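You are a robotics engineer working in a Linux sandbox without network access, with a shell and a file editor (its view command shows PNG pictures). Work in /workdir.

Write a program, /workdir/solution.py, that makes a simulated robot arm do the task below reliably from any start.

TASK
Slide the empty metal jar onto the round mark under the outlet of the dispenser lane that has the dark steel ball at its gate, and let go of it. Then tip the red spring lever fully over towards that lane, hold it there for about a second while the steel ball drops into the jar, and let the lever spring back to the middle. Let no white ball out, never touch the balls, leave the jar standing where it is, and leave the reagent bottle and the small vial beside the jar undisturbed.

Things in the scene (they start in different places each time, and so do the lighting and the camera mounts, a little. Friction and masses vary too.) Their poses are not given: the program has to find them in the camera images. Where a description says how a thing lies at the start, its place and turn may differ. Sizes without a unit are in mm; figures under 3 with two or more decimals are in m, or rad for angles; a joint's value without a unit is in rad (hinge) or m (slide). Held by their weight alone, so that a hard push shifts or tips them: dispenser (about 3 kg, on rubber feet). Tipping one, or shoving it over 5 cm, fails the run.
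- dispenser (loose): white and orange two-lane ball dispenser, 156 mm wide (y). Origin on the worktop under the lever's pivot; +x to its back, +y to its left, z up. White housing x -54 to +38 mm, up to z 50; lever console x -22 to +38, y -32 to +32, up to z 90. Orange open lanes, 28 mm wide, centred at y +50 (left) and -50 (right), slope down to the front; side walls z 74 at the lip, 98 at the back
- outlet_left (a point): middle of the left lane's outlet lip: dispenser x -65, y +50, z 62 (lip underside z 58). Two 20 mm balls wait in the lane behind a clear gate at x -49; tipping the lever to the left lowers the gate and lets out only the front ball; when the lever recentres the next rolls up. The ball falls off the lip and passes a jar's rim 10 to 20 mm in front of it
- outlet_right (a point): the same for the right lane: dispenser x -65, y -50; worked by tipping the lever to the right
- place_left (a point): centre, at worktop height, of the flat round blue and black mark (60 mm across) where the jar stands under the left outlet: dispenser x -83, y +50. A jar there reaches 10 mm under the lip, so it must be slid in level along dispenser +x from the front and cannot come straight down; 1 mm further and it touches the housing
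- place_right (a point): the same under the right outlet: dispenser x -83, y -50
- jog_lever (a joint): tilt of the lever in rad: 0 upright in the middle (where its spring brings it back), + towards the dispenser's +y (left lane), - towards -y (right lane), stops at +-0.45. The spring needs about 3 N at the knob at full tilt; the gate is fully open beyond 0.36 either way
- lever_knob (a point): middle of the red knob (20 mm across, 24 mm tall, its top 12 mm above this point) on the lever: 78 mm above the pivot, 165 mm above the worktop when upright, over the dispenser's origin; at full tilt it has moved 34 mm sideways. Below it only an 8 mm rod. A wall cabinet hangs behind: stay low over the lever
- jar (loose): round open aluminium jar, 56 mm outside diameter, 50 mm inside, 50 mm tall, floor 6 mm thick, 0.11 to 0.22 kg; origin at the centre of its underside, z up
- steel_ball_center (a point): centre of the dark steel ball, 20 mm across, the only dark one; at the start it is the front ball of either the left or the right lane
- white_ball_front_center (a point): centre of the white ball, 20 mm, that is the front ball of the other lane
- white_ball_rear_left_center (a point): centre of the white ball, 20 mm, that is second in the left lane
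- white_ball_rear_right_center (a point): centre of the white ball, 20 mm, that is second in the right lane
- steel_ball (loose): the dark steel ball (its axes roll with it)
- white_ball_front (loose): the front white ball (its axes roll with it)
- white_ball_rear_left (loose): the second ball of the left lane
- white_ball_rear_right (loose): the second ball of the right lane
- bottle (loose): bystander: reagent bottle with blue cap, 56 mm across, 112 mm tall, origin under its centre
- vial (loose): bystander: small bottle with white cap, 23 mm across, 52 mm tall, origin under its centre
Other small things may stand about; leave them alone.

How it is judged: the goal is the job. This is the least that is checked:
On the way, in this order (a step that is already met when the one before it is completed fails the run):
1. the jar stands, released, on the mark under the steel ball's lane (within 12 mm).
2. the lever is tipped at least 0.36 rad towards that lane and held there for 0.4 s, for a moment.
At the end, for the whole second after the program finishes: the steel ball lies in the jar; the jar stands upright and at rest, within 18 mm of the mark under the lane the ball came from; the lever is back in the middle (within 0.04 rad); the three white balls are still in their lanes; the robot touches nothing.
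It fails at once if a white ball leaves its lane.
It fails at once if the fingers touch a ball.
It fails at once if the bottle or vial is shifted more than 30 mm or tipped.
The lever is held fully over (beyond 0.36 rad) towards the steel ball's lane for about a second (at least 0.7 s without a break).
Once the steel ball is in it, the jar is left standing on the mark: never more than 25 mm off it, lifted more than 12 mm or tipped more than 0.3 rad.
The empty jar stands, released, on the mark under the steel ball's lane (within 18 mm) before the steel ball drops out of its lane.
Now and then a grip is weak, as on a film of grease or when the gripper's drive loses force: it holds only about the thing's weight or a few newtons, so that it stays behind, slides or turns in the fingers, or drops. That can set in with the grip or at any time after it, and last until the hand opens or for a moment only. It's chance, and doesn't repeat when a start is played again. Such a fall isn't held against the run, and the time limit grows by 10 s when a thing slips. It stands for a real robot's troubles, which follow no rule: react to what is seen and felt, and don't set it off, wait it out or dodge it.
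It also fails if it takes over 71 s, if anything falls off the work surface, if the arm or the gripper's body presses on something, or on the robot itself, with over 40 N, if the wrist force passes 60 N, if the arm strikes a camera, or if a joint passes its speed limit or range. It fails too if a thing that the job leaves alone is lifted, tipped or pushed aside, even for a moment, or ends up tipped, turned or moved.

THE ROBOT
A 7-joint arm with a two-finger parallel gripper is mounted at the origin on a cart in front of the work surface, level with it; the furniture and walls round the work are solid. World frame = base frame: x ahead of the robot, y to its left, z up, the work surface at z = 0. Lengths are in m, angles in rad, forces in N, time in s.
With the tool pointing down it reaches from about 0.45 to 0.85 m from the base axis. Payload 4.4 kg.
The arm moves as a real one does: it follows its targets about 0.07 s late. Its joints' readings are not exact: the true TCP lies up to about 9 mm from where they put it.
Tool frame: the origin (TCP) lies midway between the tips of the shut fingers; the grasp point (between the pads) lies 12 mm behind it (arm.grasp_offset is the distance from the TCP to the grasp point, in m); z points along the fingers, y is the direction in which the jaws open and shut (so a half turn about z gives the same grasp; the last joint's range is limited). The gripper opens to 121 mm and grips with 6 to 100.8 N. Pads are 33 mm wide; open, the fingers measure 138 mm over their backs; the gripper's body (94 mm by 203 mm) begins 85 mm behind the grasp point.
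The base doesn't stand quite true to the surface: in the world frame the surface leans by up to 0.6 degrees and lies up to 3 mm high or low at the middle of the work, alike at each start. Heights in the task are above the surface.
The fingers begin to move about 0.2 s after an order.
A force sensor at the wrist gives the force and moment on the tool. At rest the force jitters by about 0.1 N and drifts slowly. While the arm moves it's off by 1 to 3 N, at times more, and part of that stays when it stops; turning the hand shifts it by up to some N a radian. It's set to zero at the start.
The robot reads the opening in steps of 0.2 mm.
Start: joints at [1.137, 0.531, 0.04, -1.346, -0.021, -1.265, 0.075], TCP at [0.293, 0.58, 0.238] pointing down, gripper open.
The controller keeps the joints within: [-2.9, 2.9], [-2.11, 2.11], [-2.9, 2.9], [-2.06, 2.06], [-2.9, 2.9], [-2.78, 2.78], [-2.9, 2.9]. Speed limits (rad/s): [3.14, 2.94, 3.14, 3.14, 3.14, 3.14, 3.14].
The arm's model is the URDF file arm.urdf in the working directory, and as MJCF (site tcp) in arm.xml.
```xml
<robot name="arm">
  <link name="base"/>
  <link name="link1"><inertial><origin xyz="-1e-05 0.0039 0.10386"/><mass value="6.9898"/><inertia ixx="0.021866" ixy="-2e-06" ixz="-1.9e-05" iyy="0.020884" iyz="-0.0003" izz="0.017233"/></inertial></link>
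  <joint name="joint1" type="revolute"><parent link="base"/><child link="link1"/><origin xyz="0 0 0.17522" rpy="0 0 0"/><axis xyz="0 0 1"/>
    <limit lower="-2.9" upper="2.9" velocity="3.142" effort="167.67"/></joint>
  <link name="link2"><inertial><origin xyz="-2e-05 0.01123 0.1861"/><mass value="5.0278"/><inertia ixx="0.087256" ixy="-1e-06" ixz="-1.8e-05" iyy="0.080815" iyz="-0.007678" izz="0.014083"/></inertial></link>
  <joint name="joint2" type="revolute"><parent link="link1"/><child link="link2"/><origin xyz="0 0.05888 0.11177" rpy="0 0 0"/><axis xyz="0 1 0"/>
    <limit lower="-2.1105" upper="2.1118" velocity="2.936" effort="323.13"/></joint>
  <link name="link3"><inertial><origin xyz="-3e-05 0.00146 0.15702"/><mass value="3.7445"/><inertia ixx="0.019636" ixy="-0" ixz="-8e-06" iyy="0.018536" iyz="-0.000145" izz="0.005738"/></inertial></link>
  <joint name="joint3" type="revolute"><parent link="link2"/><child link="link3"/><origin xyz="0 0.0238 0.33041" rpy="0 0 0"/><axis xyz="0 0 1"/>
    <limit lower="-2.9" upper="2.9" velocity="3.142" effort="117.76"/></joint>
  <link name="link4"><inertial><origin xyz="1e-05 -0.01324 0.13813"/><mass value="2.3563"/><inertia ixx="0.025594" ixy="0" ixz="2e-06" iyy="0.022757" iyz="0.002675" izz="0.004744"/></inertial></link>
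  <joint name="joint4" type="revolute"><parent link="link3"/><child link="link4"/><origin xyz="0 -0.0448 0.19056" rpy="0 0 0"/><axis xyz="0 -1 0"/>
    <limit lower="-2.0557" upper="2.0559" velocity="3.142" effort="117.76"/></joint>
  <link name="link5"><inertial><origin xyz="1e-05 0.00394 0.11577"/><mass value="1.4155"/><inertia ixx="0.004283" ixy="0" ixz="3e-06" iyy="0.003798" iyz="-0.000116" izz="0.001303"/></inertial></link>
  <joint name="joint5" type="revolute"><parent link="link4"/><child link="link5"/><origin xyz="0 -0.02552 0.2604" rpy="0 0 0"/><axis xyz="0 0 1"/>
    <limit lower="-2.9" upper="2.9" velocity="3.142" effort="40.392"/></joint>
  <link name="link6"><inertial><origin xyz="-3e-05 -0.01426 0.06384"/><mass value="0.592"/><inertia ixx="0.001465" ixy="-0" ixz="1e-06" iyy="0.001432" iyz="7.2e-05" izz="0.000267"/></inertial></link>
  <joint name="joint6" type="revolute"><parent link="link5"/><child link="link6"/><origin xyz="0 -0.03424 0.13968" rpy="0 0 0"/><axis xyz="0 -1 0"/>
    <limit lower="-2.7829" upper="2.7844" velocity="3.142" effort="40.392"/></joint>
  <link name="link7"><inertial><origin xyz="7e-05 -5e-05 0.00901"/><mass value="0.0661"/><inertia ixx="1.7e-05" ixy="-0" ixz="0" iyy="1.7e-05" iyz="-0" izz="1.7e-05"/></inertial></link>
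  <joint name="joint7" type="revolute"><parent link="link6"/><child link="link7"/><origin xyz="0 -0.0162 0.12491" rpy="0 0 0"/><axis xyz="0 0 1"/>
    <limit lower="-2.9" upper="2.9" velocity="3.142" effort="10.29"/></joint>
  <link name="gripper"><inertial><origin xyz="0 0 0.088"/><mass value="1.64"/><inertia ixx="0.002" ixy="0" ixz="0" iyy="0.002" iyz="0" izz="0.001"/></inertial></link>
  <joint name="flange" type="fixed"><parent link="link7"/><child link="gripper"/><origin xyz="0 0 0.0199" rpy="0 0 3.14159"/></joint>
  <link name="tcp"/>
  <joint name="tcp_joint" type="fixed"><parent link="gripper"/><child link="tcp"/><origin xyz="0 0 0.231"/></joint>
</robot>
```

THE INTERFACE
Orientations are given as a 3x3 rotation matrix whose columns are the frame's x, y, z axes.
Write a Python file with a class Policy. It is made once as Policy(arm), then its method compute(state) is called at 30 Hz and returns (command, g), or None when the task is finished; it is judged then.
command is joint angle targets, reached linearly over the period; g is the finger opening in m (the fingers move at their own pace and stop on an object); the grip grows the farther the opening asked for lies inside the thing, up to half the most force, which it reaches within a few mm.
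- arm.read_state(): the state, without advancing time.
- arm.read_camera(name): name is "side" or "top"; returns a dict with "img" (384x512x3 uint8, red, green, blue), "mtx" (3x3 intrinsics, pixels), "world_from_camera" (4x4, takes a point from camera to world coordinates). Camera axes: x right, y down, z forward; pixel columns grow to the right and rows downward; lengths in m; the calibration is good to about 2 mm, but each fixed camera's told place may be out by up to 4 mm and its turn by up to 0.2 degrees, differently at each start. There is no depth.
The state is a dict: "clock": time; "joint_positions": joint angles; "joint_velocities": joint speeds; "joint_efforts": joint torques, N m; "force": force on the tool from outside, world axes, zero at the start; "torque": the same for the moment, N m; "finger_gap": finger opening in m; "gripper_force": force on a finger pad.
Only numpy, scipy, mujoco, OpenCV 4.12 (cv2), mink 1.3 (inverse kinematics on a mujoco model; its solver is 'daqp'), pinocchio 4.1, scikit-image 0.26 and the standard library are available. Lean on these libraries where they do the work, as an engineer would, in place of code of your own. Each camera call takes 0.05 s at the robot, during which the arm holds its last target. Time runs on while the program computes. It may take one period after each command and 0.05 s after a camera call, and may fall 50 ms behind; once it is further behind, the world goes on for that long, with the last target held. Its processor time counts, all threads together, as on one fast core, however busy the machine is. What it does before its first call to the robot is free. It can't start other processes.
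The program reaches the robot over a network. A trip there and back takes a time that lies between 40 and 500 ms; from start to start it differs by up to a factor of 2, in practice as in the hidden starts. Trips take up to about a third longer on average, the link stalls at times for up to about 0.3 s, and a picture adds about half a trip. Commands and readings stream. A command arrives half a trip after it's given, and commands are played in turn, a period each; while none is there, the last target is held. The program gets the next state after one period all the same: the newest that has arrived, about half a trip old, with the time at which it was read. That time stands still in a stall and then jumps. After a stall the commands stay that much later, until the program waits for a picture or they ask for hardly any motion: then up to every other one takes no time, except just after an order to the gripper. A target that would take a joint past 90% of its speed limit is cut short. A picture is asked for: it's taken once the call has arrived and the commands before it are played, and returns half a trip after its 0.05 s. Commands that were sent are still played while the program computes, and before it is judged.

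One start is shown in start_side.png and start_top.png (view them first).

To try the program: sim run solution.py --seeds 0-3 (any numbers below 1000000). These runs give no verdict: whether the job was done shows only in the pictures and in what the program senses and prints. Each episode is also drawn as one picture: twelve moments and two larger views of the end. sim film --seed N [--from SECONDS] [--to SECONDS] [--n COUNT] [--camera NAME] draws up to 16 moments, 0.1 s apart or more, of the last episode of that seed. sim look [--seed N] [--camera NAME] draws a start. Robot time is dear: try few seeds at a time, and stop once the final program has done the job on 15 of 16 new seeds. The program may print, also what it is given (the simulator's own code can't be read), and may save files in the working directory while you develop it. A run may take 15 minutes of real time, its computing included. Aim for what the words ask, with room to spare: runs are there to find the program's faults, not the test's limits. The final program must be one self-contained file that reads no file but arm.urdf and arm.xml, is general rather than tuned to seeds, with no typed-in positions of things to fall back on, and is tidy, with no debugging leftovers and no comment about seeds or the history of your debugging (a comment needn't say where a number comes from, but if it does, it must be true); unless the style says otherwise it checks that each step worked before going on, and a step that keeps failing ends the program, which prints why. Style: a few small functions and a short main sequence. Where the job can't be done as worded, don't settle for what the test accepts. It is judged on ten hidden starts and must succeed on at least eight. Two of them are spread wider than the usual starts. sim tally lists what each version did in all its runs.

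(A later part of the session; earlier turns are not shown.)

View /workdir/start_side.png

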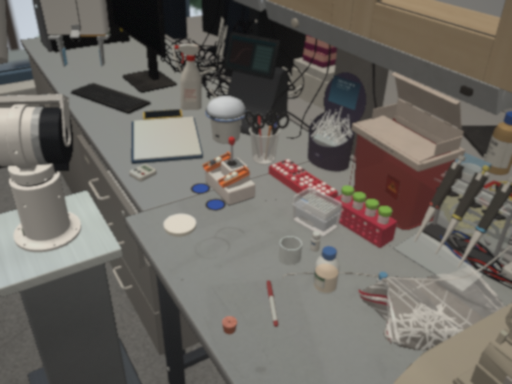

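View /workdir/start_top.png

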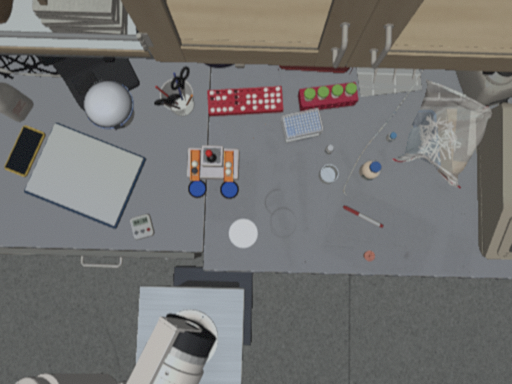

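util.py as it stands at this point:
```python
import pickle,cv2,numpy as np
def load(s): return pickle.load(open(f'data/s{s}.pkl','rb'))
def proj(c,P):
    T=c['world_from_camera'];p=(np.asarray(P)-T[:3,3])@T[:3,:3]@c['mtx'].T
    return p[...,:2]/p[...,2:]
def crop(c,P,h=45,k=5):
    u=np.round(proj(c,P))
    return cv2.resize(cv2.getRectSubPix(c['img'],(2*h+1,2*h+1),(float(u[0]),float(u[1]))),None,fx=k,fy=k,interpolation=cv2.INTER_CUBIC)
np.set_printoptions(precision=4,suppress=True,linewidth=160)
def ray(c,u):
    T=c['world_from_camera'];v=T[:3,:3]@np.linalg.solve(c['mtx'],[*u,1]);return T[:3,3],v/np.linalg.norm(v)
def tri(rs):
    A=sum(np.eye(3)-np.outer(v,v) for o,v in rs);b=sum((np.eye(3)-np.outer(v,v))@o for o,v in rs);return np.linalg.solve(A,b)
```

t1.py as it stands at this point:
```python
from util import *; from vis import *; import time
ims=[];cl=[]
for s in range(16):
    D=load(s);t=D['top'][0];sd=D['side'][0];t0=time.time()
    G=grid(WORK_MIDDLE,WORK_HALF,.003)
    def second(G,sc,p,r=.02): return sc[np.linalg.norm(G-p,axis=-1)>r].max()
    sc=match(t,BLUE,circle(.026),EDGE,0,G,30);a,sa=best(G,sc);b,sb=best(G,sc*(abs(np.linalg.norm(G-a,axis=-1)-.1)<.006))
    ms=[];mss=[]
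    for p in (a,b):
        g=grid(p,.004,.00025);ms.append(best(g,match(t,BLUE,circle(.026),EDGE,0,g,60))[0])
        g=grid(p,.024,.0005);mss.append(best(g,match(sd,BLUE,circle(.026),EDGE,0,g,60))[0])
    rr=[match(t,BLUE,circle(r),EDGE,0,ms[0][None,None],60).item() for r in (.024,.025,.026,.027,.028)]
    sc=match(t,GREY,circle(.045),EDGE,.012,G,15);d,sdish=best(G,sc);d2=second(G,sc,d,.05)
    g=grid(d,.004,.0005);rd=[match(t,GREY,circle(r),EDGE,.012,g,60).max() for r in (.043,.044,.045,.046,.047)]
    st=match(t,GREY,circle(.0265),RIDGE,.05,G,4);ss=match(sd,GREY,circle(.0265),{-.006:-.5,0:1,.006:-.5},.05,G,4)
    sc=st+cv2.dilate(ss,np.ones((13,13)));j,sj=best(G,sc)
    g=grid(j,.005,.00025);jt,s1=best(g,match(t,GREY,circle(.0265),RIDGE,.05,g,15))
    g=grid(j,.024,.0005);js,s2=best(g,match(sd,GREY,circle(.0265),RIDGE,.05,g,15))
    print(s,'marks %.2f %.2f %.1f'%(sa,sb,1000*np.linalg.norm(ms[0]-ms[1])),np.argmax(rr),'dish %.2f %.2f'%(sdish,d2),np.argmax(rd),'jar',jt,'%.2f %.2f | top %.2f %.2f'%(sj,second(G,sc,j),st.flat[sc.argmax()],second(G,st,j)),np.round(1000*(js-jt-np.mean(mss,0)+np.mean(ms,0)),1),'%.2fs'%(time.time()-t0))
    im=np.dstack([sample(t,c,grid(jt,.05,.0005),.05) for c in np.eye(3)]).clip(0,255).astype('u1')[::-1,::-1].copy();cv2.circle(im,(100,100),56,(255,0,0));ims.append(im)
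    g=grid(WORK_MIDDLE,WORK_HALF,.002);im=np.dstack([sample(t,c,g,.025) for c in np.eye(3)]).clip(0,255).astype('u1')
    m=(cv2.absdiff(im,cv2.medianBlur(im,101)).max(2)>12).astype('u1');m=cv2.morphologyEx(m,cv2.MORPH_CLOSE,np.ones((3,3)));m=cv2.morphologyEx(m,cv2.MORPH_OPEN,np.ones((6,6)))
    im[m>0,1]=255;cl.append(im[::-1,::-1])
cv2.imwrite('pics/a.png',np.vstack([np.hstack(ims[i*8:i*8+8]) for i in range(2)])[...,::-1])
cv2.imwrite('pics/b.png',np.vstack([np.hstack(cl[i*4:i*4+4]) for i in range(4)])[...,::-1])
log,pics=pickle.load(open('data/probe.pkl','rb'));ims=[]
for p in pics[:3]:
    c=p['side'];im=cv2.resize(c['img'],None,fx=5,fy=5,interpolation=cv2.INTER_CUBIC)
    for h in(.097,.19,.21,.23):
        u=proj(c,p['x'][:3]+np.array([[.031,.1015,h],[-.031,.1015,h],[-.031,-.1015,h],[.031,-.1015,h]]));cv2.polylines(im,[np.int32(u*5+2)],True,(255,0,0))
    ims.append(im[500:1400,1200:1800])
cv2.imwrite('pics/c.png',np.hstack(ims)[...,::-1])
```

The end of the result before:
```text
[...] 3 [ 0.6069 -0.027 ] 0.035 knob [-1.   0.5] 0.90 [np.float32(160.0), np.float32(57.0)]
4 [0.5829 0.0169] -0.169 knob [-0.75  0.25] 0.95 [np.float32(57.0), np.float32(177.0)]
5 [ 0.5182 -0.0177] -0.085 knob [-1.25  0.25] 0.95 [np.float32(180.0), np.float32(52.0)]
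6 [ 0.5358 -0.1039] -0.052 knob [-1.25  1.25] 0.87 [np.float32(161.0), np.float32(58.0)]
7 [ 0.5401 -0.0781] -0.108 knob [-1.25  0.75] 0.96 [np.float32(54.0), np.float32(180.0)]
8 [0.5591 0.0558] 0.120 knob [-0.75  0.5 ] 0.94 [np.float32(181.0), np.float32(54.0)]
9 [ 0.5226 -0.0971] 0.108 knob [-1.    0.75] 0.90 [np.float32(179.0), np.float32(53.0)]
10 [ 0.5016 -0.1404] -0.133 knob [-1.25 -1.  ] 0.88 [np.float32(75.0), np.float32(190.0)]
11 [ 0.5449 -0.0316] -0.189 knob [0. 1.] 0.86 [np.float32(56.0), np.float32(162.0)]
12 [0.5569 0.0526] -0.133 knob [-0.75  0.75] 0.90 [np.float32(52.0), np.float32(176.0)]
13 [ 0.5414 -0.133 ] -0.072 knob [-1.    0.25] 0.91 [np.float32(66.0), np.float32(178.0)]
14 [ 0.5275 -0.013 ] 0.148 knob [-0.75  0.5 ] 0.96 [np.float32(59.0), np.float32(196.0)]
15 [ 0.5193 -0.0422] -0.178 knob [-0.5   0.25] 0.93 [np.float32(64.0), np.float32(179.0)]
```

```bash
cd /workdir; cat > solution.py <<'E'
"""Slide the jar under the lane with the steel ball, then work the lever to drop the ball in.

Positions are those the top camera sees, with heights above the worktop. The hand is located
in that same camera, and its height by touch, so that camera and arm errors cancel.
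Steps that take time are generators that yield one command per control period.
"""
from types import SimpleNamespace

import cv2
import mink
import mujoco
import numpy as np
from scipy.spatial import cKDTree
from scipy.spatial.transform import Rotation

PERIOD = 1 / 30
WORK_MIDDLE, WORK_HALF = np.array([0.49, -0.18]), np.array([0.23, 0.44])  # the area searched

JAR_RADIUS, JAR_HEIGHT, RIM_RADIUS = 0.028, 0.050, 0.0265
DISH_RADIUS, DISH_HEIGHT = 0.0445, 0.012  # a white dish lies in front of the dispenser
MARK_X, LIP_X, BALL_X, LANE_Y = -0.083, -0.065, -0.038, 0.050  # in the dispenser's frame
BLUE_RADIUS, LIP_HALF_WIDTH, BALL_Z = 0.025, 0.016, 0.078
KNOB_RADIUS, KNOB_TRAVEL = 0.010, 0.034
BODY_HALF_WIDTH, BODY_HALF_LENGTH = 0.031, 0.1015  # top face of the gripper's body
BODY_TOP, WRIST = 0.227, 0.376  # distances behind the TCP

GRASP_Z = 0.027  # keeps the gripper's body above the bottle
CARRY_Z = 0.064  # keeps the jar above the dish, even if it slides down the pads
LEVER_Z, TRAVEL_Z = 0.147, 0.210
OPEN_GAP, NARROW_GAP = 0.076, 0.046  # the narrow gap also grips the jar
JAR_TRIES, LEVER_TRIES = 4, 2

GREY, BLUE = np.full(3, 1 / 3), np.array([-1.0, 0.0, 1.0])  # weights of red, green, blue
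EDGE = {-0.002: 1.0, 0.002: -1.0}  # profiles across an outline: {distance outwards: weight}
RIDGE = {-0.004: -0.5, 0.0: 1.0, 0.004: -0.5}
WIDE_RIDGE = {-0.006: -0.5, 0.0: 1.0, 0.006: -0.5}


class Failed(Exception):
    """The job cannot go on."""


class Retry(Exception):
    """A try at moving the jar went wrong, and can be repeated after a fresh look."""


# ---------------------------------------------------------------- geometry

def turn(yaw):
    return np.array([[np.cos(yaw), -np.sin(yaw)], [np.sin(yaw), np.cos(yaw)]])


def distance(a, b):
    return np.linalg.norm(a - b, axis=-1)


def grid(middle, half, step):
    """Points, shaped (nx, ny, 2), that cover middle +- half."""
    axes = [np.arange(-h, h + step / 2, step) for h in np.broadcast_to(half, 2)]
    return middle + np.stack(np.meshgrid(*axes, indexing="ij"), -1)


def best(points, score):
    return points.reshape(-1, 2)[score.argmax()], score.max()


def circle(radius):
    """An outline: points and their outward normals."""
    angles = np.linspace(0, 2 * np.pi, 32, endpoint=False)
    normals = np.c_[np.cos(angles), np.sin(angles)]
    return radius * normals, normals


def body_outline(yaw):
    """The straight edges of the gripper's top face."""
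    sides = [(s * BODY_HALF_WIDTH, y, s, 0) for s in (-1, 1) for y in np.linspace(-0.085, 0.085, 18)]
    ends = [(x, s * BODY_HALF_LENGTH, 0, s) for s in (-1, 1) for x in np.linspace(-0.018, 0.018, 12)]
    return [part @ turn(yaw).T for part in np.hsplit(np.array(sides + ends), 2)]


# ---------------------------------------------------------------- seeing

def sample(camera, colour, points, z):
    """A colour channel as the camera sees it at points of the level plane at height z."""
    projection = camera["mtx"] @ np.linalg.inv(camera["world_from_camera"])[:3]
    homography = np.c_[projection[:, :2], projection[:, 2:] @ [z, 1]]
    pixels = cv2.perspectiveTransform(np.float32(points).reshape(len(points), -1, 2), homography)
    channel = np.float32(camera["img"] @ colour)
    return cv2.remap(channel, pixels, None, cv2.INTER_CUBIC).reshape(points.shape[:-1])


def match(camera, colour, outline, profile, z, centres, full):
    """How well (up to 1) an outline shows round each centre. Contrast saturates at about `full`."""
    points, normals = outline
    centres = np.float32(centres)[..., None, :]
    contrast = sum(weight * sample(camera, colour, centres + np.float32(points + offset * normals), z)
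                   for offset, weight in profile.items())
    return np.tanh(contrast / full).mean(-1)


def refine(camera, colour, outline, profile, z, guess, reach=0.005, full=50):
    """The outline's centre near a guess, and its score."""
    centres = grid(guess, reach, reach / 25)
    return best(centres, match(camera, colour, outline, profile, z, centres, full))


def find_dispenser(top):
    """The dispenser's origin and yaw, from its two blue marks."""
    area, mark = grid(WORK_MIDDLE, WORK_HALF, 0.003), (top, BLUE, circle(BLUE_RADIUS), EDGE, 0.0)
    score = match(*mark, area, 30)
    first, _ = best(area, score)
    second, quality = best(area, score * (abs(distance(area, first) - 2 * LANE_Y) < 0.006))
    if quality < 0.35:
        raise Failed("the dispenser's two marks are not in sight")
    right, left = (refine(*mark, guess)[0] for guess in sorted((first, second), key=lambda p: p[1]))
    yaw = np.arctan2(right[0] - left[0], left[1] - right[1])
    return (left + right) / 2 - turn(yaw) @ [MARK_X, 0], yaw


def steel_lane(top, origin, yaw):
    """+1 or -1 if the dark ball is at the left or the right gate, 0 if it is at neither."""
    left, right = (sample(top, GREY, grid(origin + turn(yaw) @ [BALL_X, y], 0.003, 0.001), BALL_Z).mean()
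                   for y in (LANE_Y, -LANE_Y))
    return int(left < 0.65 * right) - int(right < 0.65 * left)


def find_dish(top):
    """The dish's centre, or a point at infinity if there is none."""
    area, dish = grid(WORK_MIDDLE, WORK_HALF, 0.003), (top, GREY, circle(DISH_RADIUS), EDGE, DISH_HEIGHT)
    guess, quality = best(area, match(*dish, area, 15))
    return refine(*dish, guess)[0] if quality > 0.65 else np.full(2, np.inf)


def find_jar(top, side):
    """The jar's centre: both cameras must see its bright rim, and the top one measures it."""
    area, rim = grid(WORK_MIDDLE, WORK_HALF, 0.0025), circle(RIM_RADIUS)
    from_top = match(top, GREY, rim, RIDGE, JAR_HEIGHT, area, 4)
    from_side = cv2.dilate(match(side, GREY, rim, WIDE_RIDGE, JAR_HEIGHT, area, 4), np.ones((17, 17)))
    guess, quality = best(area, from_top + from_side)
    if quality < 1.3:
        raise Failed("no upright jar is in sight")
    return refine(top, GREY, rim, RIDGE, JAR_HEIGHT, guess, full=15)[0]


def find_obstacles(top, scene, jar):
    """All that stands out from the worktop, but for the jar, the marks and the low dish."""
    area = grid(WORK_MIDDLE, WORK_HALF, 0.002)
    view = np.uint8(np.dstack([sample(top, c, area, GRASP_Z) for c in np.eye(3)]).clip(0, 255))
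    mask = np.uint8(cv2.absdiff(view, cv2.medianBlur(view, 101)).max(2) > 12)
    mask = cv2.morphologyEx(mask, cv2.MORPH_CLOSE, np.ones((3, 3)))
    points = area[cv2.morphologyEx(mask, cv2.MORPH_OPEN, np.ones((5, 5))) > 0]
    for centre, radius in [(jar, 0.040), (scene.dish, 0.055)] + [(mark, 0.036) for mark in scene.marks]:
        points = points[distance(points, centre) > radius]
    return cKDTree(points)


def ball_in_jar(top, jar):
    """Whether there is a dark, ball-sized spot on the jar's floor."""
    floor = grid(jar, 0.022, 0.001)
    shade = cv2.blur(sample(top, GREY, floor, 0.018), (11, 11))[distance(floor, jar) < 0.016]
    return shade.min() < 0.6 * shade.max()


def survey(top):
    origin, yaw = find_dispenser(top)
    lane = steel_lane(top, origin, yaw)
    if not lane:
        raise Failed("neither lane has a dark ball at its gate")
    marks = [origin + turn(yaw) @ [MARK_X, side * LANE_Y] for side in (lane, -lane)]
    return SimpleNamespace(origin=origin, yaw=yaw, lane=lane, mark=marks[0], marks=marks, dish=find_dish(top))


# ---------------------------------------------------------------- planning

def crowding(clearance, wanted):
    """A cost that is 0 with the wanted clearance and 1 with none."""
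    return np.maximum(0, 1 - clearance / wanted) ** 2


def plan_slide(scene):
    """Where to set the jar down and where to slide it to: straight in, unless the dish is in the way."""
    def place(offsets):
        return scene.mark + offsets @ turn(scene.yaw).T

    def from_dish(points):
        return distance(points, scene.dish) - DISH_RADIUS - JAR_RADIUS

    ends = grid([-0.001, 0], [0, 0.008], 0.001)
    goal, _ = best(place(ends), -crowding(from_dish(place(ends)), 0.005) - 10 * abs(ends[..., 1]))
    if from_dish(goal) < 0:
        raise Failed("the dish lies on the mark, and must be left alone")
    starts = grid([-0.020, 0], [0.010, 0.040], 0.001)
    lip = np.clip(starts, [LIP_X - MARK_X, -LIP_HALF_WIDTH], [LIP_X - MARK_X, LIP_HALF_WIDTH])
    cost = (crowding(distance(starts, lip) - JAR_RADIUS, 0.014) + 3 * distance(starts, 0)
            + 2 * crowding(from_dish(np.linspace(place(starts), goal, 8)), 0.014).mean(0))
    return best(place(starts), -cost)[0], goal


def plan_grasp(scene, jar, obstacles):
    """The hand's yaw: the dispenser's, unless the fingers or the gripper's body need room."""
    fingers = grid([0, 0], [0.016, OPEN_GAP / 2 + 0.008], 0.004)[:, [0, -1]]
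    spine = grid([0, 0], [0, BODY_HALF_LENGTH - 0.02], 0.01)

    def cost(yaw):
        from_things = obstacles.query(jar + fingers @ turn(yaw).T)[0].min()
        from_knob = distance(jar + spine @ turn(yaw).T, scene.origin).min() - BODY_HALF_WIDTH - KNOB_RADIUS
        return crowding(min(from_things, from_knob), 0.020) + 0.2 * abs(yaw - scene.yaw)

    return min(scene.yaw + np.linspace(-1.2, 1.2, 25), key=cost)


def plan_via(scene, start, end, obstacles):
    """The corner of a short two-leg route that keeps off obstacles and, where it can, the dish."""
    vias = grid((start + end) / 2, 0.2, 0.01)
    vias = vias[distance(vias, 0) > min(0.40, distance(end, 0))]  # not too near the base to reach
    routes = np.concatenate([np.linspace(start, vias, 25), np.linspace(vias, end, 25)])
    toll = (1 + 20 * crowding(obstacles.query(routes)[0] - 0.040, 0.025)
            + (distance(routes, scene.dish) < DISH_RADIUS + JAR_RADIUS))
    return best(vias, -(distance(routes[1:], routes[:-1]) * toll[1:]).sum(0))[0]


# ---------------------------------------------------------------- moving

class Hand:
    """Moves the TCP through poses (x, y, z, yaw), with the fingers pointing down."""

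    def __init__(self, arm):
        model = mujoco.MjModel.from_xml_path("arm.xml")
        model.jnt_range[:] *= 0.98
        self.commanded, self.sensed = mink.Configuration(model), mink.Configuration(model)
        self.limits = [mink.ConfigurationLimit(model)]
        # Close to the base the hand may tilt a little about the jaws' axis in order to reach.
        self.tool_task = mink.FrameTask("tcp", "site", position_cost=200, orientation_cost=[30, 5, 30])
        self.elbow_task = mink.PostureTask(model, cost=np.eye(7)[2])
        self.arm, self.state = arm, arm.read_state()
        self.commanded.update(self.state["joint_positions"])
        self.gap, self.holding = NARROW_GAP, False
        self.bias = np.zeros(3)  # true position minus the one that the joints give
        self.height_known = False
        position, rotation = self.measure()
        self.pose = np.r_[position, np.arctan2(rotation[1, 0], rotation[0, 0])]

    def measure(self):
        self.sensed.update(self.state["joint_positions"])
        frame = self.sensed.get_transform_frame_to_world("tcp", "site")
        return frame.translation() + self.bias, frame.rotation().as_matrix()

    def correct(self, error):
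        """Take note, without moving, that the hand is `error` away from where it was thought to be."""
        self.bias += error
        self.pose = self.pose + np.r_[error, 0]

    def jar_between_pads(self):
        return abs(self.state["finger_gap"] - 2 * JAR_RADIUS) < 0.003

    def command(self, pose):
        if self.holding and not (self.jar_between_pads() and self.state["gripper_force"] > 15):
            raise Retry("the grip on the jar failed")
        self.pose = pose
        x, y, z, yaw = pose
        # When high and far out, lean the wrist back from the wall cabinet.
        lean = -np.interp(z, [0.07, 0.14], [0, 1]) * np.arcsin(max(0, x - 0.50) / WRIST)
        rotation = mink.SO3.from_matrix(Rotation.from_euler("ZYX", [yaw, lean, np.pi]).as_matrix())
        self.tool_task.set_target(mink.SE3.from_rotation_and_translation(rotation, pose[:3] - self.bias))
        # Swinging the elbow left extends the reach inwards; right turns the wrist off the cabinet.
        self.elbow_task.set_target(np.eye(7)[2] * np.interp(np.hypot(x, y), [0.42, 0.76], [-0.95, 0.5]))
        for _ in range(2):
            step = mink.solve_ik(self.commanded, [self.tool_task, self.elbow_task], 1.0, "daqp",
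                                 damping=1e-2, limits=self.limits)
            self.commanded.integrate_inplace(step, 1.0)
        return self.commanded.q.copy(), self.gap

    def wait(self, seconds):
        for _ in range(round(seconds / PERIOD)):
            yield self.command(self.pose)

    def set_gap(self, gap):
        self.gap = gap
        yield from self.wait(0.8)

    def move(self, xy=None, z=None, yaw=None, speed=0.12):
        """A smooth straight move; what is not given stays as it is."""
        start = self.pose
        way = np.r_[start[:2] if xy is None else xy, start[2] if z is None else z,
                    start[3] if yaw is None else yaw] - start
        seconds = 0.3 + max(distance(way[:3], 0) / speed, abs(way[3]))
        for phase in np.linspace(0, np.pi, round(seconds / PERIOD))[1:]:
            yield self.command(start + way * (1 - np.cos(phase)) / 2)

    def travel(self, xy, z, yaw):
        """Go up, across over the lever, and down."""
        yield from self.move(z=TRAVEL_Z, speed=0.2)
        yield from self.move(xy, yaw=yaw, speed=0.35)
        yield from self.move(z=z, speed=0.2)

    def feel(self, way, speed=0.007, force=2.5):
        """Creep along `way` and stay where it is first resisted. Returns whether it was."""
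        yield from self.wait(0.4)
        start, at_rest, clock = self.pose, self.state["force"], None
        length, gone = distance(np.array(way), 0), 0.0
        direction = np.array(way) / length
        while gone < length:
            if (at_rest - self.state["force"]) @ direction > force:
                gone = (self.measure()[0] - start[:3]) @ direction
                yield self.command(start + np.r_[gone * direction, 0])
                return True
            if self.state["clock"] != clock:  # never advance blind while the link stalls
                gone, clock = min(length, gone + speed * PERIOD), self.state["clock"]
            yield self.command(start + np.r_[gone * direction, 0])
        return False

    def locate(self):
        """Correct the hand's x and y by finding the gripper's top face in the top camera."""
        yield from self.wait(0.4)
        position, rotation = self.measure()
        face = position - BODY_TOP * rotation[:, 2]
        seen, quality = refine(self.arm.read_camera("top"), GREY, body_outline(self.pose[3]), EDGE,
                               face[2], face[:2], reach=0.018, full=30)
        if quality < 0.25:
            raise Failed("the gripper is not seen where it should be")
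        self.correct(np.r_[seen - face[:2], 0])


# ---------------------------------------------------------------- the steps

def grasp_jar(hand, jar, yaw):
    hand.gap = OPEN_GAP if hand.height_known else NARROW_GAP
    yield from hand.travel(jar, JAR_HEIGHT + 0.016, yaw)
    yield from hand.locate()
    yield from hand.move(jar)
    if not hand.height_known:  # with the narrow gap the fingertips come down on the rim
        if not (yield from hand.feel([0, 0, -0.030])):
            raise Retry("the jar's rim was not felt")
        hand.correct([0, 0, JAR_HEIGHT - hand.pose[2]])
        hand.height_known = True
        yield from hand.move(z=JAR_HEIGHT + 0.005)
        yield from hand.set_gap(OPEN_GAP)
    yield from hand.move(z=GRASP_Z, speed=0.05)
    yield from hand.set_gap(NARROW_GAP)
    hand.holding = True


def carry_jar(hand, scene, entry, obstacles):
    """Bring the jar to the entry in front of the outlet and set it on the worktop."""
    front = entry - turn(scene.yaw) @ [0.012, 0]
    via = plan_via(scene, hand.pose[:2], front, obstacles)
    yield from hand.move(z=CARRY_Z)
    yield from hand.wait(0.3)
    yield from hand.move(via, yaw=scene.yaw)
    yield from hand.move(front)
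    yield from hand.locate()
    yield from hand.move(entry)
    if not (yield from hand.feel([0, 0, GRASP_Z - CARRY_Z - 0.018])):
        raise Retry("the worktop was not felt under the jar")
    yield from hand.move(z=hand.pose[2] + 0.001)


def release_jar(hand):
    """Lower the jar until it stands, if it is still in the fingers, and let go."""
    hand.holding = False
    if hand.jar_between_pads():
        yield from hand.feel([0, 0, 0.012 - hand.pose[2]])
    yield from hand.set_gap(OPEN_GAP)


def stand_back(hand, scene):
    """Move out of both cameras' view of the jar and the dispenser."""
    yield from hand.travel([0.42, scene.origin[1] + 0.24], TRAVEL_Z, scene.yaw)


def place_jar(hand, scene):
    """Move the jar until it is seen standing on the mark, and return where it stands."""
    entry, goal = plan_slide(scene)
    for tries_left in range(JAR_TRIES, -1, -1):
        top = hand.arm.read_camera("top")
        jar = find_jar(top, hand.arm.read_camera("side"))
        if distance(jar, goal) < 0.005 and distance(jar, scene.mark) < 0.010:
            return jar
        if not tries_left:
            raise Failed(f"the jar is not on the mark after {JAR_TRIES} tries")
        try:
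            if distance(np.linspace(entry, goal), jar).min() < 0.012:
                yield from grasp_jar(hand, jar, scene.yaw)
            else:
                obstacles = find_obstacles(top, scene, jar)
                yield from grasp_jar(hand, jar, plan_grasp(scene, jar, obstacles))
                yield from carry_jar(hand, scene, entry, obstacles)
            yield from hand.feel(np.r_[goal - hand.pose[:2], 0], speed=0.010, force=5)
        except Retry as reason:
            print(f"Looking again: {reason}.")
        yield from release_jar(hand)
        yield from stand_back(hand, scene)


def work_lever(hand, scene):
    """Straddle the knob, push it to its stop with one pad, hold it there and let it follow back."""
    towards = turn(scene.yaw) @ [0, scene.lane]
    near_stop = NARROW_GAP / 2 - KNOB_RADIUS + KNOB_TRAVEL - 0.006
    hand.gap = NARROW_GAP
    yield from hand.travel(scene.origin, LEVER_Z + 0.004, scene.yaw)
    yield from hand.move(scene.origin + near_stop * towards, LEVER_Z, speed=0.04)
    if not (yield from hand.feel(np.r_[0.013 * towards, 0], speed=0.005, force=2)):
        print("The lever's stop was not felt.")
    yield from hand.wait(1.0)
    yield from hand.move(scene.origin, LEVER_Z + 0.004, speed=0.08)


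def dispense_ball(hand, scene, jar):
    """Work the lever, and again only if the steel ball is still seen at its gate."""
    for _ in range(LEVER_TRIES):
        yield from work_lever(hand, scene)
        yield from stand_back(hand, scene)
        top = hand.arm.read_camera("top")
        if steel_lane(top, scene.origin, scene.yaw) != scene.lane:
            if not ball_in_jar(top, jar):
                raise Failed("the steel ball left its lane but is not seen in the jar")
            return
    raise Failed(f"the steel ball is still in its lane after {LEVER_TRIES} tries")


def job(hand):
    try:
        scene = survey(hand.arm.read_camera("top"))
        jar = yield from place_jar(hand, scene)
        yield from dispense_ball(hand, scene, jar)
        print("Done: the steel ball is in the jar.")
    except Failed as reason:
        print(f"Stopped: {reason}.")


class Policy:
    def __init__(self, arm):
        cv2.setNumThreads(1)
        self.hand = Hand(arm)
        self.commands = job(self.hand)

    def compute(self, state):
        self.hand.state = state
        return next(self.commands, None)
E
cat > dbg_tail.py <<'E'

# ---- instrumentation (development only)
import pickle, time
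np.set_printoptions(precision=1,suppress=True,linewidth=200)
R={'log':[],'pics':[]}
def _wrap(name,show):
    f=globals()[name]
    def g(*a,**k):
        r=f(*a,**k); R[name]=r; t=show(r,a,k)
        if t: print('%.1f'%R['hand'].state['clock'],name,t)
        return r
    globals()[name]=g
_wrap('survey',lambda r,a,k:f'{r.origin*1e3} yaw {r.yaw:.2f} lane {r.lane}')
_rel=lambda p:(p-R['survey'].mark)@turn(R['survey'].yaw)*1e3
_wrap('find_jar',lambda r,a,k:f'{r*1e3} rel {_rel(r)}')
_wrap('plan_slide',lambda r,a,k:f'{_rel(r[0])} {_rel(r[1])}')
_wrap('plan_grasp',lambda r,a,k:f'{r:.2f}' if abs(r-a[0].yaw)>.01 else '')
_wrap('refine',lambda r,a,k:f'hand {(r[0]-a[5])*1e3} q {r[1]:.2f}' if 'reach' in k else '')
_feel=Hand.feel
def feel(s,way,**k):
    p=s.pose.copy(); r=yield from _feel(s,way,**k)
    print('%.1f'%s.state['clock'],'feel',np.array(way)*1e3,r,'went %.1f z %.1f'%(distance(s.pose,p)*1e3,s.pose[2]*1e3),s.state['force']); return r
Hand.feel=feel
class _Arm:
    def __init__(s,a): s.a=a
    def read_state(s): return s.a.read_state()
    def read_camera(s,n):
        c=s.a.read_camera(n); R['pics'].append((n,R['hand'].state['clock'],R['hand'].pose.copy(),c)); return c
_P=Policy
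class Policy(_P):
    def __init__(s,arm): super().__init__(_Arm(arm)); R['hand']=s.hand
    def compute(s,st):
        r=super().compute(st); h=s.hand
        R['log'].append(np.r_[st['clock'],h.pose[:3]*1e3,h.measure()[0]*1e3,st['force'],st['finger_gap']*1e3,st['gripper_force']])
        if r is None:
            h.arm.read_camera('side'); R.pop('hand'); f='data/r_%d.pkl'%time.time_ns(); pickle.dump(R,open(f,'wb')); print(f)
        return r
E
cat > go.sh <<'E'
cat solution.py dbg_tail.py > dbg.py; sim run dbg.py --seeds $1 --film | tee run.log
python3 -c "
import re,os
for b in re.split(r'(?m)^seed ',open('run.log').read())[1:]:
    m=re.search(r'data/r_\d+.pkl',b)
    if m: os.rename(m[0],'data/r%s.pkl'%re.match(r'\d+',b)[0])"
E
time bash go.sh 2-3
```

```text
seed 2: ran (39.48 s, 0.79 s of it while the program computed)
  peaks (forces smoothed over 0.04 s; joint_speed as a share of its limit): {'wrist_N': 26.27, 'joint_speed': 0.44}
  printed:
    0.0 survey [564.6 -42.3] yaw -0.16 lane -1
    0.0 plan_slide [-24.   0.] [-1.  0.]
    0.0 find_jar [ 475.  -235.4] rel [  25.7 -155. ]
    5.4 refine hand [ 0.7 -1.4] q 0.55
    8.3 feel [  0.   0. -30.] True went 12.6 z 53.4 [-0.6  0.5  7.1]
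    14.3 refine hand [1.4 2.2] q 0.68
    21.4 feel [  0.   0. -55.] True went 39.0 z 25.0 [-0.3  0.4 16.6]
    24.4 feel [22.7 -3.7  0. ] False went 23.0 z 26.0 [-0.1 -0.3 -1.8]
    25.2 feel [  0.   0. -14.] True went 0.6 z 25.4 [-3.2  2.6 19.3]
    28.6 find_jar [473.5 -80.2] rel [-0.8 -2.1]
    33.9 feel [ -2.1 -12.8   0. ] True went 3.5 z 147.0 [ 1.9  6.3 -6.1]
    Done: the steel ball is in the jar.
    data/r_1799188463226448225.pkl
seed 3: ran (41.16 s, 0.73 s of it while the program computed)
  peaks (forces smoothed over 0.04 s; joint_speed as a share of its limit): {'wrist_N': 15.19, 'joint_speed': 0.5}
  printed:
    0.0 survey [606.8 -26.7] yaw 0.04 lane -1
    0.0 plan_slide [-24.   0.] [-1.  0.]
    0.0 find_jar [ 574.  -400.4] rel [  36.  -322.1]
    5.8 refine hand [-1.4 -4.3] q 0.58
    8.2 feel [  0.   0. -30.] True went 9.0 z 57.0 [-0.8  1.1  6.3]
    16.4 refine hand [1.4 1.4] q 0.72
    23.4 feel [  0.   0. -55.] True went 41.4 z 22.6 [-0.2  1.9 10.9]
    26.4 feel [23.   0.9  0. ] False went 23.0 z 23.6 [ 0.  -0.1 -1.9]
    27.1 feel [  0.    0.  -11.6] True went 0.4 z 23.2 [-0.8  0.4 14. ]
    30.6 find_jar [524.4 -83.5] rel [-1.5 -3.6]
    35.7 feel [  0.5 -13.    0. ] True went 3.2 z 147.0 [ 1.   6.2 -5.8]
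    Done: the steel ball is in the jar.
    data/r_1799188463994472970.pkl
seed 2 drawn, picture: /workdir/pics/film_19_2.png
seed 3 drawn, picture: /workdir/pics/film_19_3.png
2 run

real	1m8.341s
user	0m0.077s
sys	0m0.034s
```

View /workdir/pics/film_19_3.png

```bash
cd /workdir; cat > ends.py <<'E'
from util import *; import sys, solution as S
ims=[]
for s in sys.argv[1:]:
    R=pickle.load(open(f'data/r{s}.pkl','rb'));sc=R['survey']
    t=[p[3] for p in R['pics'] if p[0]=='top'];sd=R['pics'][-1][3];P=np.r_[sc.origin-[.04,0],.06]
    im=np.hstack([crop(t[-1],P,38,3),crop(sd,P,38,3)]);cv2.putText(im,s,(4,18),0,.6,(255,255,0),2)
    df=cv2.resize((cv2.absdiff(t[0]['img'],t[-1]['img']).clip(0,85)*3)[90:270,150:420],(462,308));ims.append(np.vstack([im,df]))
    k=[S.refine(c,np.array([1.,-1,0]),S.circle(.01),S.EDGE,.167,sc.origin,reach=.01)[0] for c in (t[0],t[-1])]
    j=R['find_jar'];fl=S.grid(j,.022,.001);sh=[cv2.blur(S.sample(c,S.GREY,fl,.018),(11,11))[S.distance(fl,j)<.016] for c in t[-2:]]
    print(s,'knob moved',(k[1]-k[0])*1e3,'floor ratio before/after',[round(float(x.min()/x.max()),2) for x in sh])
while len(ims)%4: ims.append(ims[0]*0)
cv2.imwrite('pics/a.png',np.vstack([np.hstack(ims[i:i+4]) for i in range(0,len(ims),4)])[...,::-1])
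E
python3 ends.py 2 3; python3 - <<'E'
from util import *
L=np.array(pickle.load(open('data/r2.pkl','rb'))['log']);np.set_printoptions(precision=1,threshold=99999)
print(L[(L[:,0]>31.3)&(L[:,0]<36.3)][::3])
E
```

View /workdir/pics/a.png

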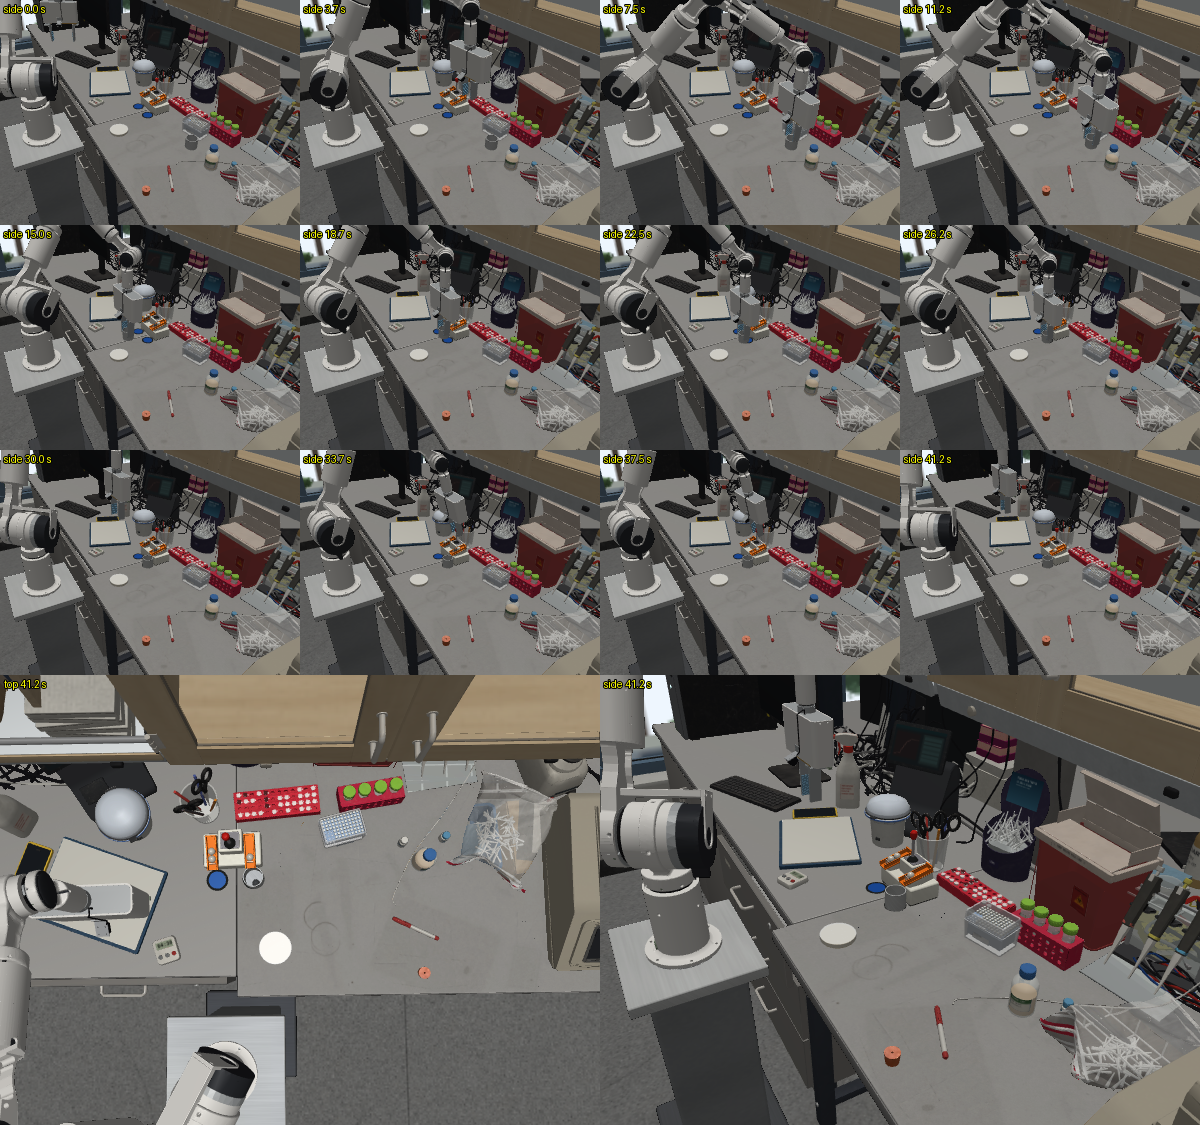

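```text
2 knob moved [ 0.  -0.4] floor ratio before/after [0.96, 0.37]
3 knob moved [-0.4 -0.4] floor ratio before/after [0.95, 0.39]
[[ 31.3 564.3 -43.9 150.8 564.5 -41.3 174.9   0.2  -1.    0.1  46.    0. ]
 [ 31.4 563.9 -46.4 150.6 563.8 -41.4 158.5   0.4  -0.5  -0.9  46.    0. ]
 [ 31.5 563.4 -49.7 150.3 563.5 -41.5 150.1  -0.6  -0.3  -1.6  46.    0. ]
 [ 31.6 562.7 -53.9 149.9 563.7 -42.2 149.4  -0.4   0.   -0.2  46.    0. ]
 [ 31.7 562.  -58.5 149.4 563.8 -43.3 150.   -0.4   0.1   0.1  46.    0. ]
 [ 31.8 561.2 -63.3 148.9 564.2 -45.9 150.5   0.1   0.1  -0.1  46.    0. ]
 [ 31.9 560.4 -68.2 148.4 563.8 -49.2 150.7  -0.2   0.4   0.2  46.    0. ]
 [ 32.  559.6 -72.6 148.  563.  -53.9 150.4  -0.4   0.8   0.6  46.    0.2]
 [ 32.1 559.  -76.5 147.6 562.1 -59.2 149.7  -0.2   0.7   0.8  46.    0.4]
 [ 32.2 558.5 -79.6 147.3 561.2 -64.5 149.   -0.1   1.    1.3  46.    0.6]
 [ 32.3 558.2 -81.7 147.1 560.5 -68.9 148.5   0.3   1.8   1.9  46.    0.7]
 [ 32.4 558.  -82.7 147.  559.7 -73.4 148.   -0.2   1.6   1.3  46.    0.9]
 [ 32.5 558.  -82.8 147.  559.5 -75.  147.8   0.4   1.7   1.1  46.    1. ]
 [ 32.6 558.  -82.8 147.  558.5 -79.9 147.    1.6   2.8  -2.4  46.    1.6]
 [ 32.7 558.  -82.8 147.  558.2 -81.4 146.7   2.3   3.1  -3.7  46.    1.9]
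 [ 32.8 558.  -82.8 147.  558.  -82.1 146.6   2.2   3.6  -3.7  46.    1.9]
 [ 32.9 557.9 -83.1 147.  558.  -82.2 146.7   2.4   3.4  -4.   46.    2. ]
 [ 33.  557.9 -83.6 147.  557.9 -82.3 146.7   2.4   3.7  -4.1  46.    2. ]
 [ 33.1 557.8 -84.1 147.  557.8 -82.7 146.7   2.3   3.7  -4.4  46.    2.1]
 [ 33.2 557.7 -84.6 147.  557.7 -83.2 146.8   1.9   3.9  -4.6  46.    2.2]
 [ 33.3 557.6 -85.1 147.  557.5 -83.8 146.8   1.7   4.3  -4.7  46.    2.3]
 [ 33.4 557.5 -85.6 147.  557.4 -84.3 146.8   1.8   4.4  -5.1  46.    2.4]
 [ 33.5 557.5 -86.1 147.  557.3 -84.8 146.9   1.3   4.9  -5.6  46.    2.6]
 [ 33.6 557.4 -86.5 147.  557.2 -85.2 146.9   1.1   5.   -5.   46.    2.5]
 [ 33.7 557.3 -87.  147.  557.1 -85.6 146.9   1.6   5.1  -6.   46.    2.7]
 [ 33.8 557.2 -87.5 147.  557.  -86.1 146.9   1.5   5.1  -5.8  46.    2.8]
 [ 33.9 557.4 -86.3 147.  557.  -86.3 146.8   2.1   6.7  -6.3  46.    3.6]
 [ 34.  557.4 -86.3 147.  557.  -86.3 146.8   2.    6.1  -6.   46.    3.4]
 [ 34.1 557.4 -86.3 147.  557.  -86.1 146.8   1.4   4.5  -4.8  46.    2.5]
 [ 34.2 557.4 -86.3 147.  557.  -86.1 146.8   1.6   4.9  -5.   46.    2.5]
 [ 34.3 557.4 -86.3 147.  557.  -86.1 146.8   1.4   4.8  -4.9  46.    2.5]
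 [ 34.4 557.4 -86.3 147.  557.  -86.1 146.8   1.3   4.7  -4.7  46.    2.5]
 [ 34.5 557.4 -86.3 147.  557.  -86.1 146.8   1.5   4.8  -4.9  46.    2.5]
 [ 34.6 557.4 -86.3 147.  557.  -86.1 146.8   1.3   4.8  -4.9  46.    2.5]
 [ 34.7 557.4 -86.3 147.  557.  -86.1 146.8   1.7   4.7  -4.7  46.    2.5]
 [ 34.8 557.4 -86.3 147.  557.  -86.1 146.8   1.4   4.8  -4.9  46.    2.5]
 [ 34.9 557.5 -85.6 147.1 557.  -86.1 146.8   1.3   4.9  -5.   46.    2.5]
 [ 35.  558.1 -82.1 147.4 557.  -86.1 146.8   1.4   4.8  -5.   46.    2.5]
 [ 35.1 559.1 -76.1 147.9 557.1 -85.7 146.9   0.7   3.7  -3.7  46.    2.2]
 [ 35.2 560.3 -68.4 148.6 557.8 -83.  147.5  -1.4   1.4   1.1  46.    1. ]
 [ 35.3 561.7 -60.2 149.4 559.3 -77.  148.5  -0.9   0.8   1.   46.    0.7]
 [ 35.4 562.9 -52.5 150.1 560.6 -69.2 149.4  -0.8   1.    1.1  46.    0.4]
 [ 35.5 563.9 -46.5 150.6 561.9 -60.9 150.   -0.6   0.5  -0.1  46.    0.1]
 [ 35.6 564.5 -43.  150.9 563.2 -51.7 150.5  -0.1   0.3   0.   46.    0. ]
 [ 35.7 564.6 -42.3 151.5 564.  -46.3 150.8  -0.2   0.2  -0.4  46.    0. ]
 [ 35.8 564.6 -42.3 158.7 564.7 -42.2 151.1  -0.1   0.4   0.1  46.    0. ]
 [ 35.9 564.6 -42.3 172.4 564.4 -42.1 151.8  -0.1  -0.2  -1.6  46.    0. ]
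 [ 36.  564.6 -42.3 188.6 563.2 -42.6 159.   -0.8   0.1  -1.5  46.    0. ]
 [ 36.1 564.6 -42.3 202.3 563.9 -42.9 173.   -0.5   0.4  -0.9  46.    0. ]
 [ 36.2 564.6 -42.3 209.5 564.6 -42.9 190.3  -0.1   0.2   0.4  46.    0. ]]
```

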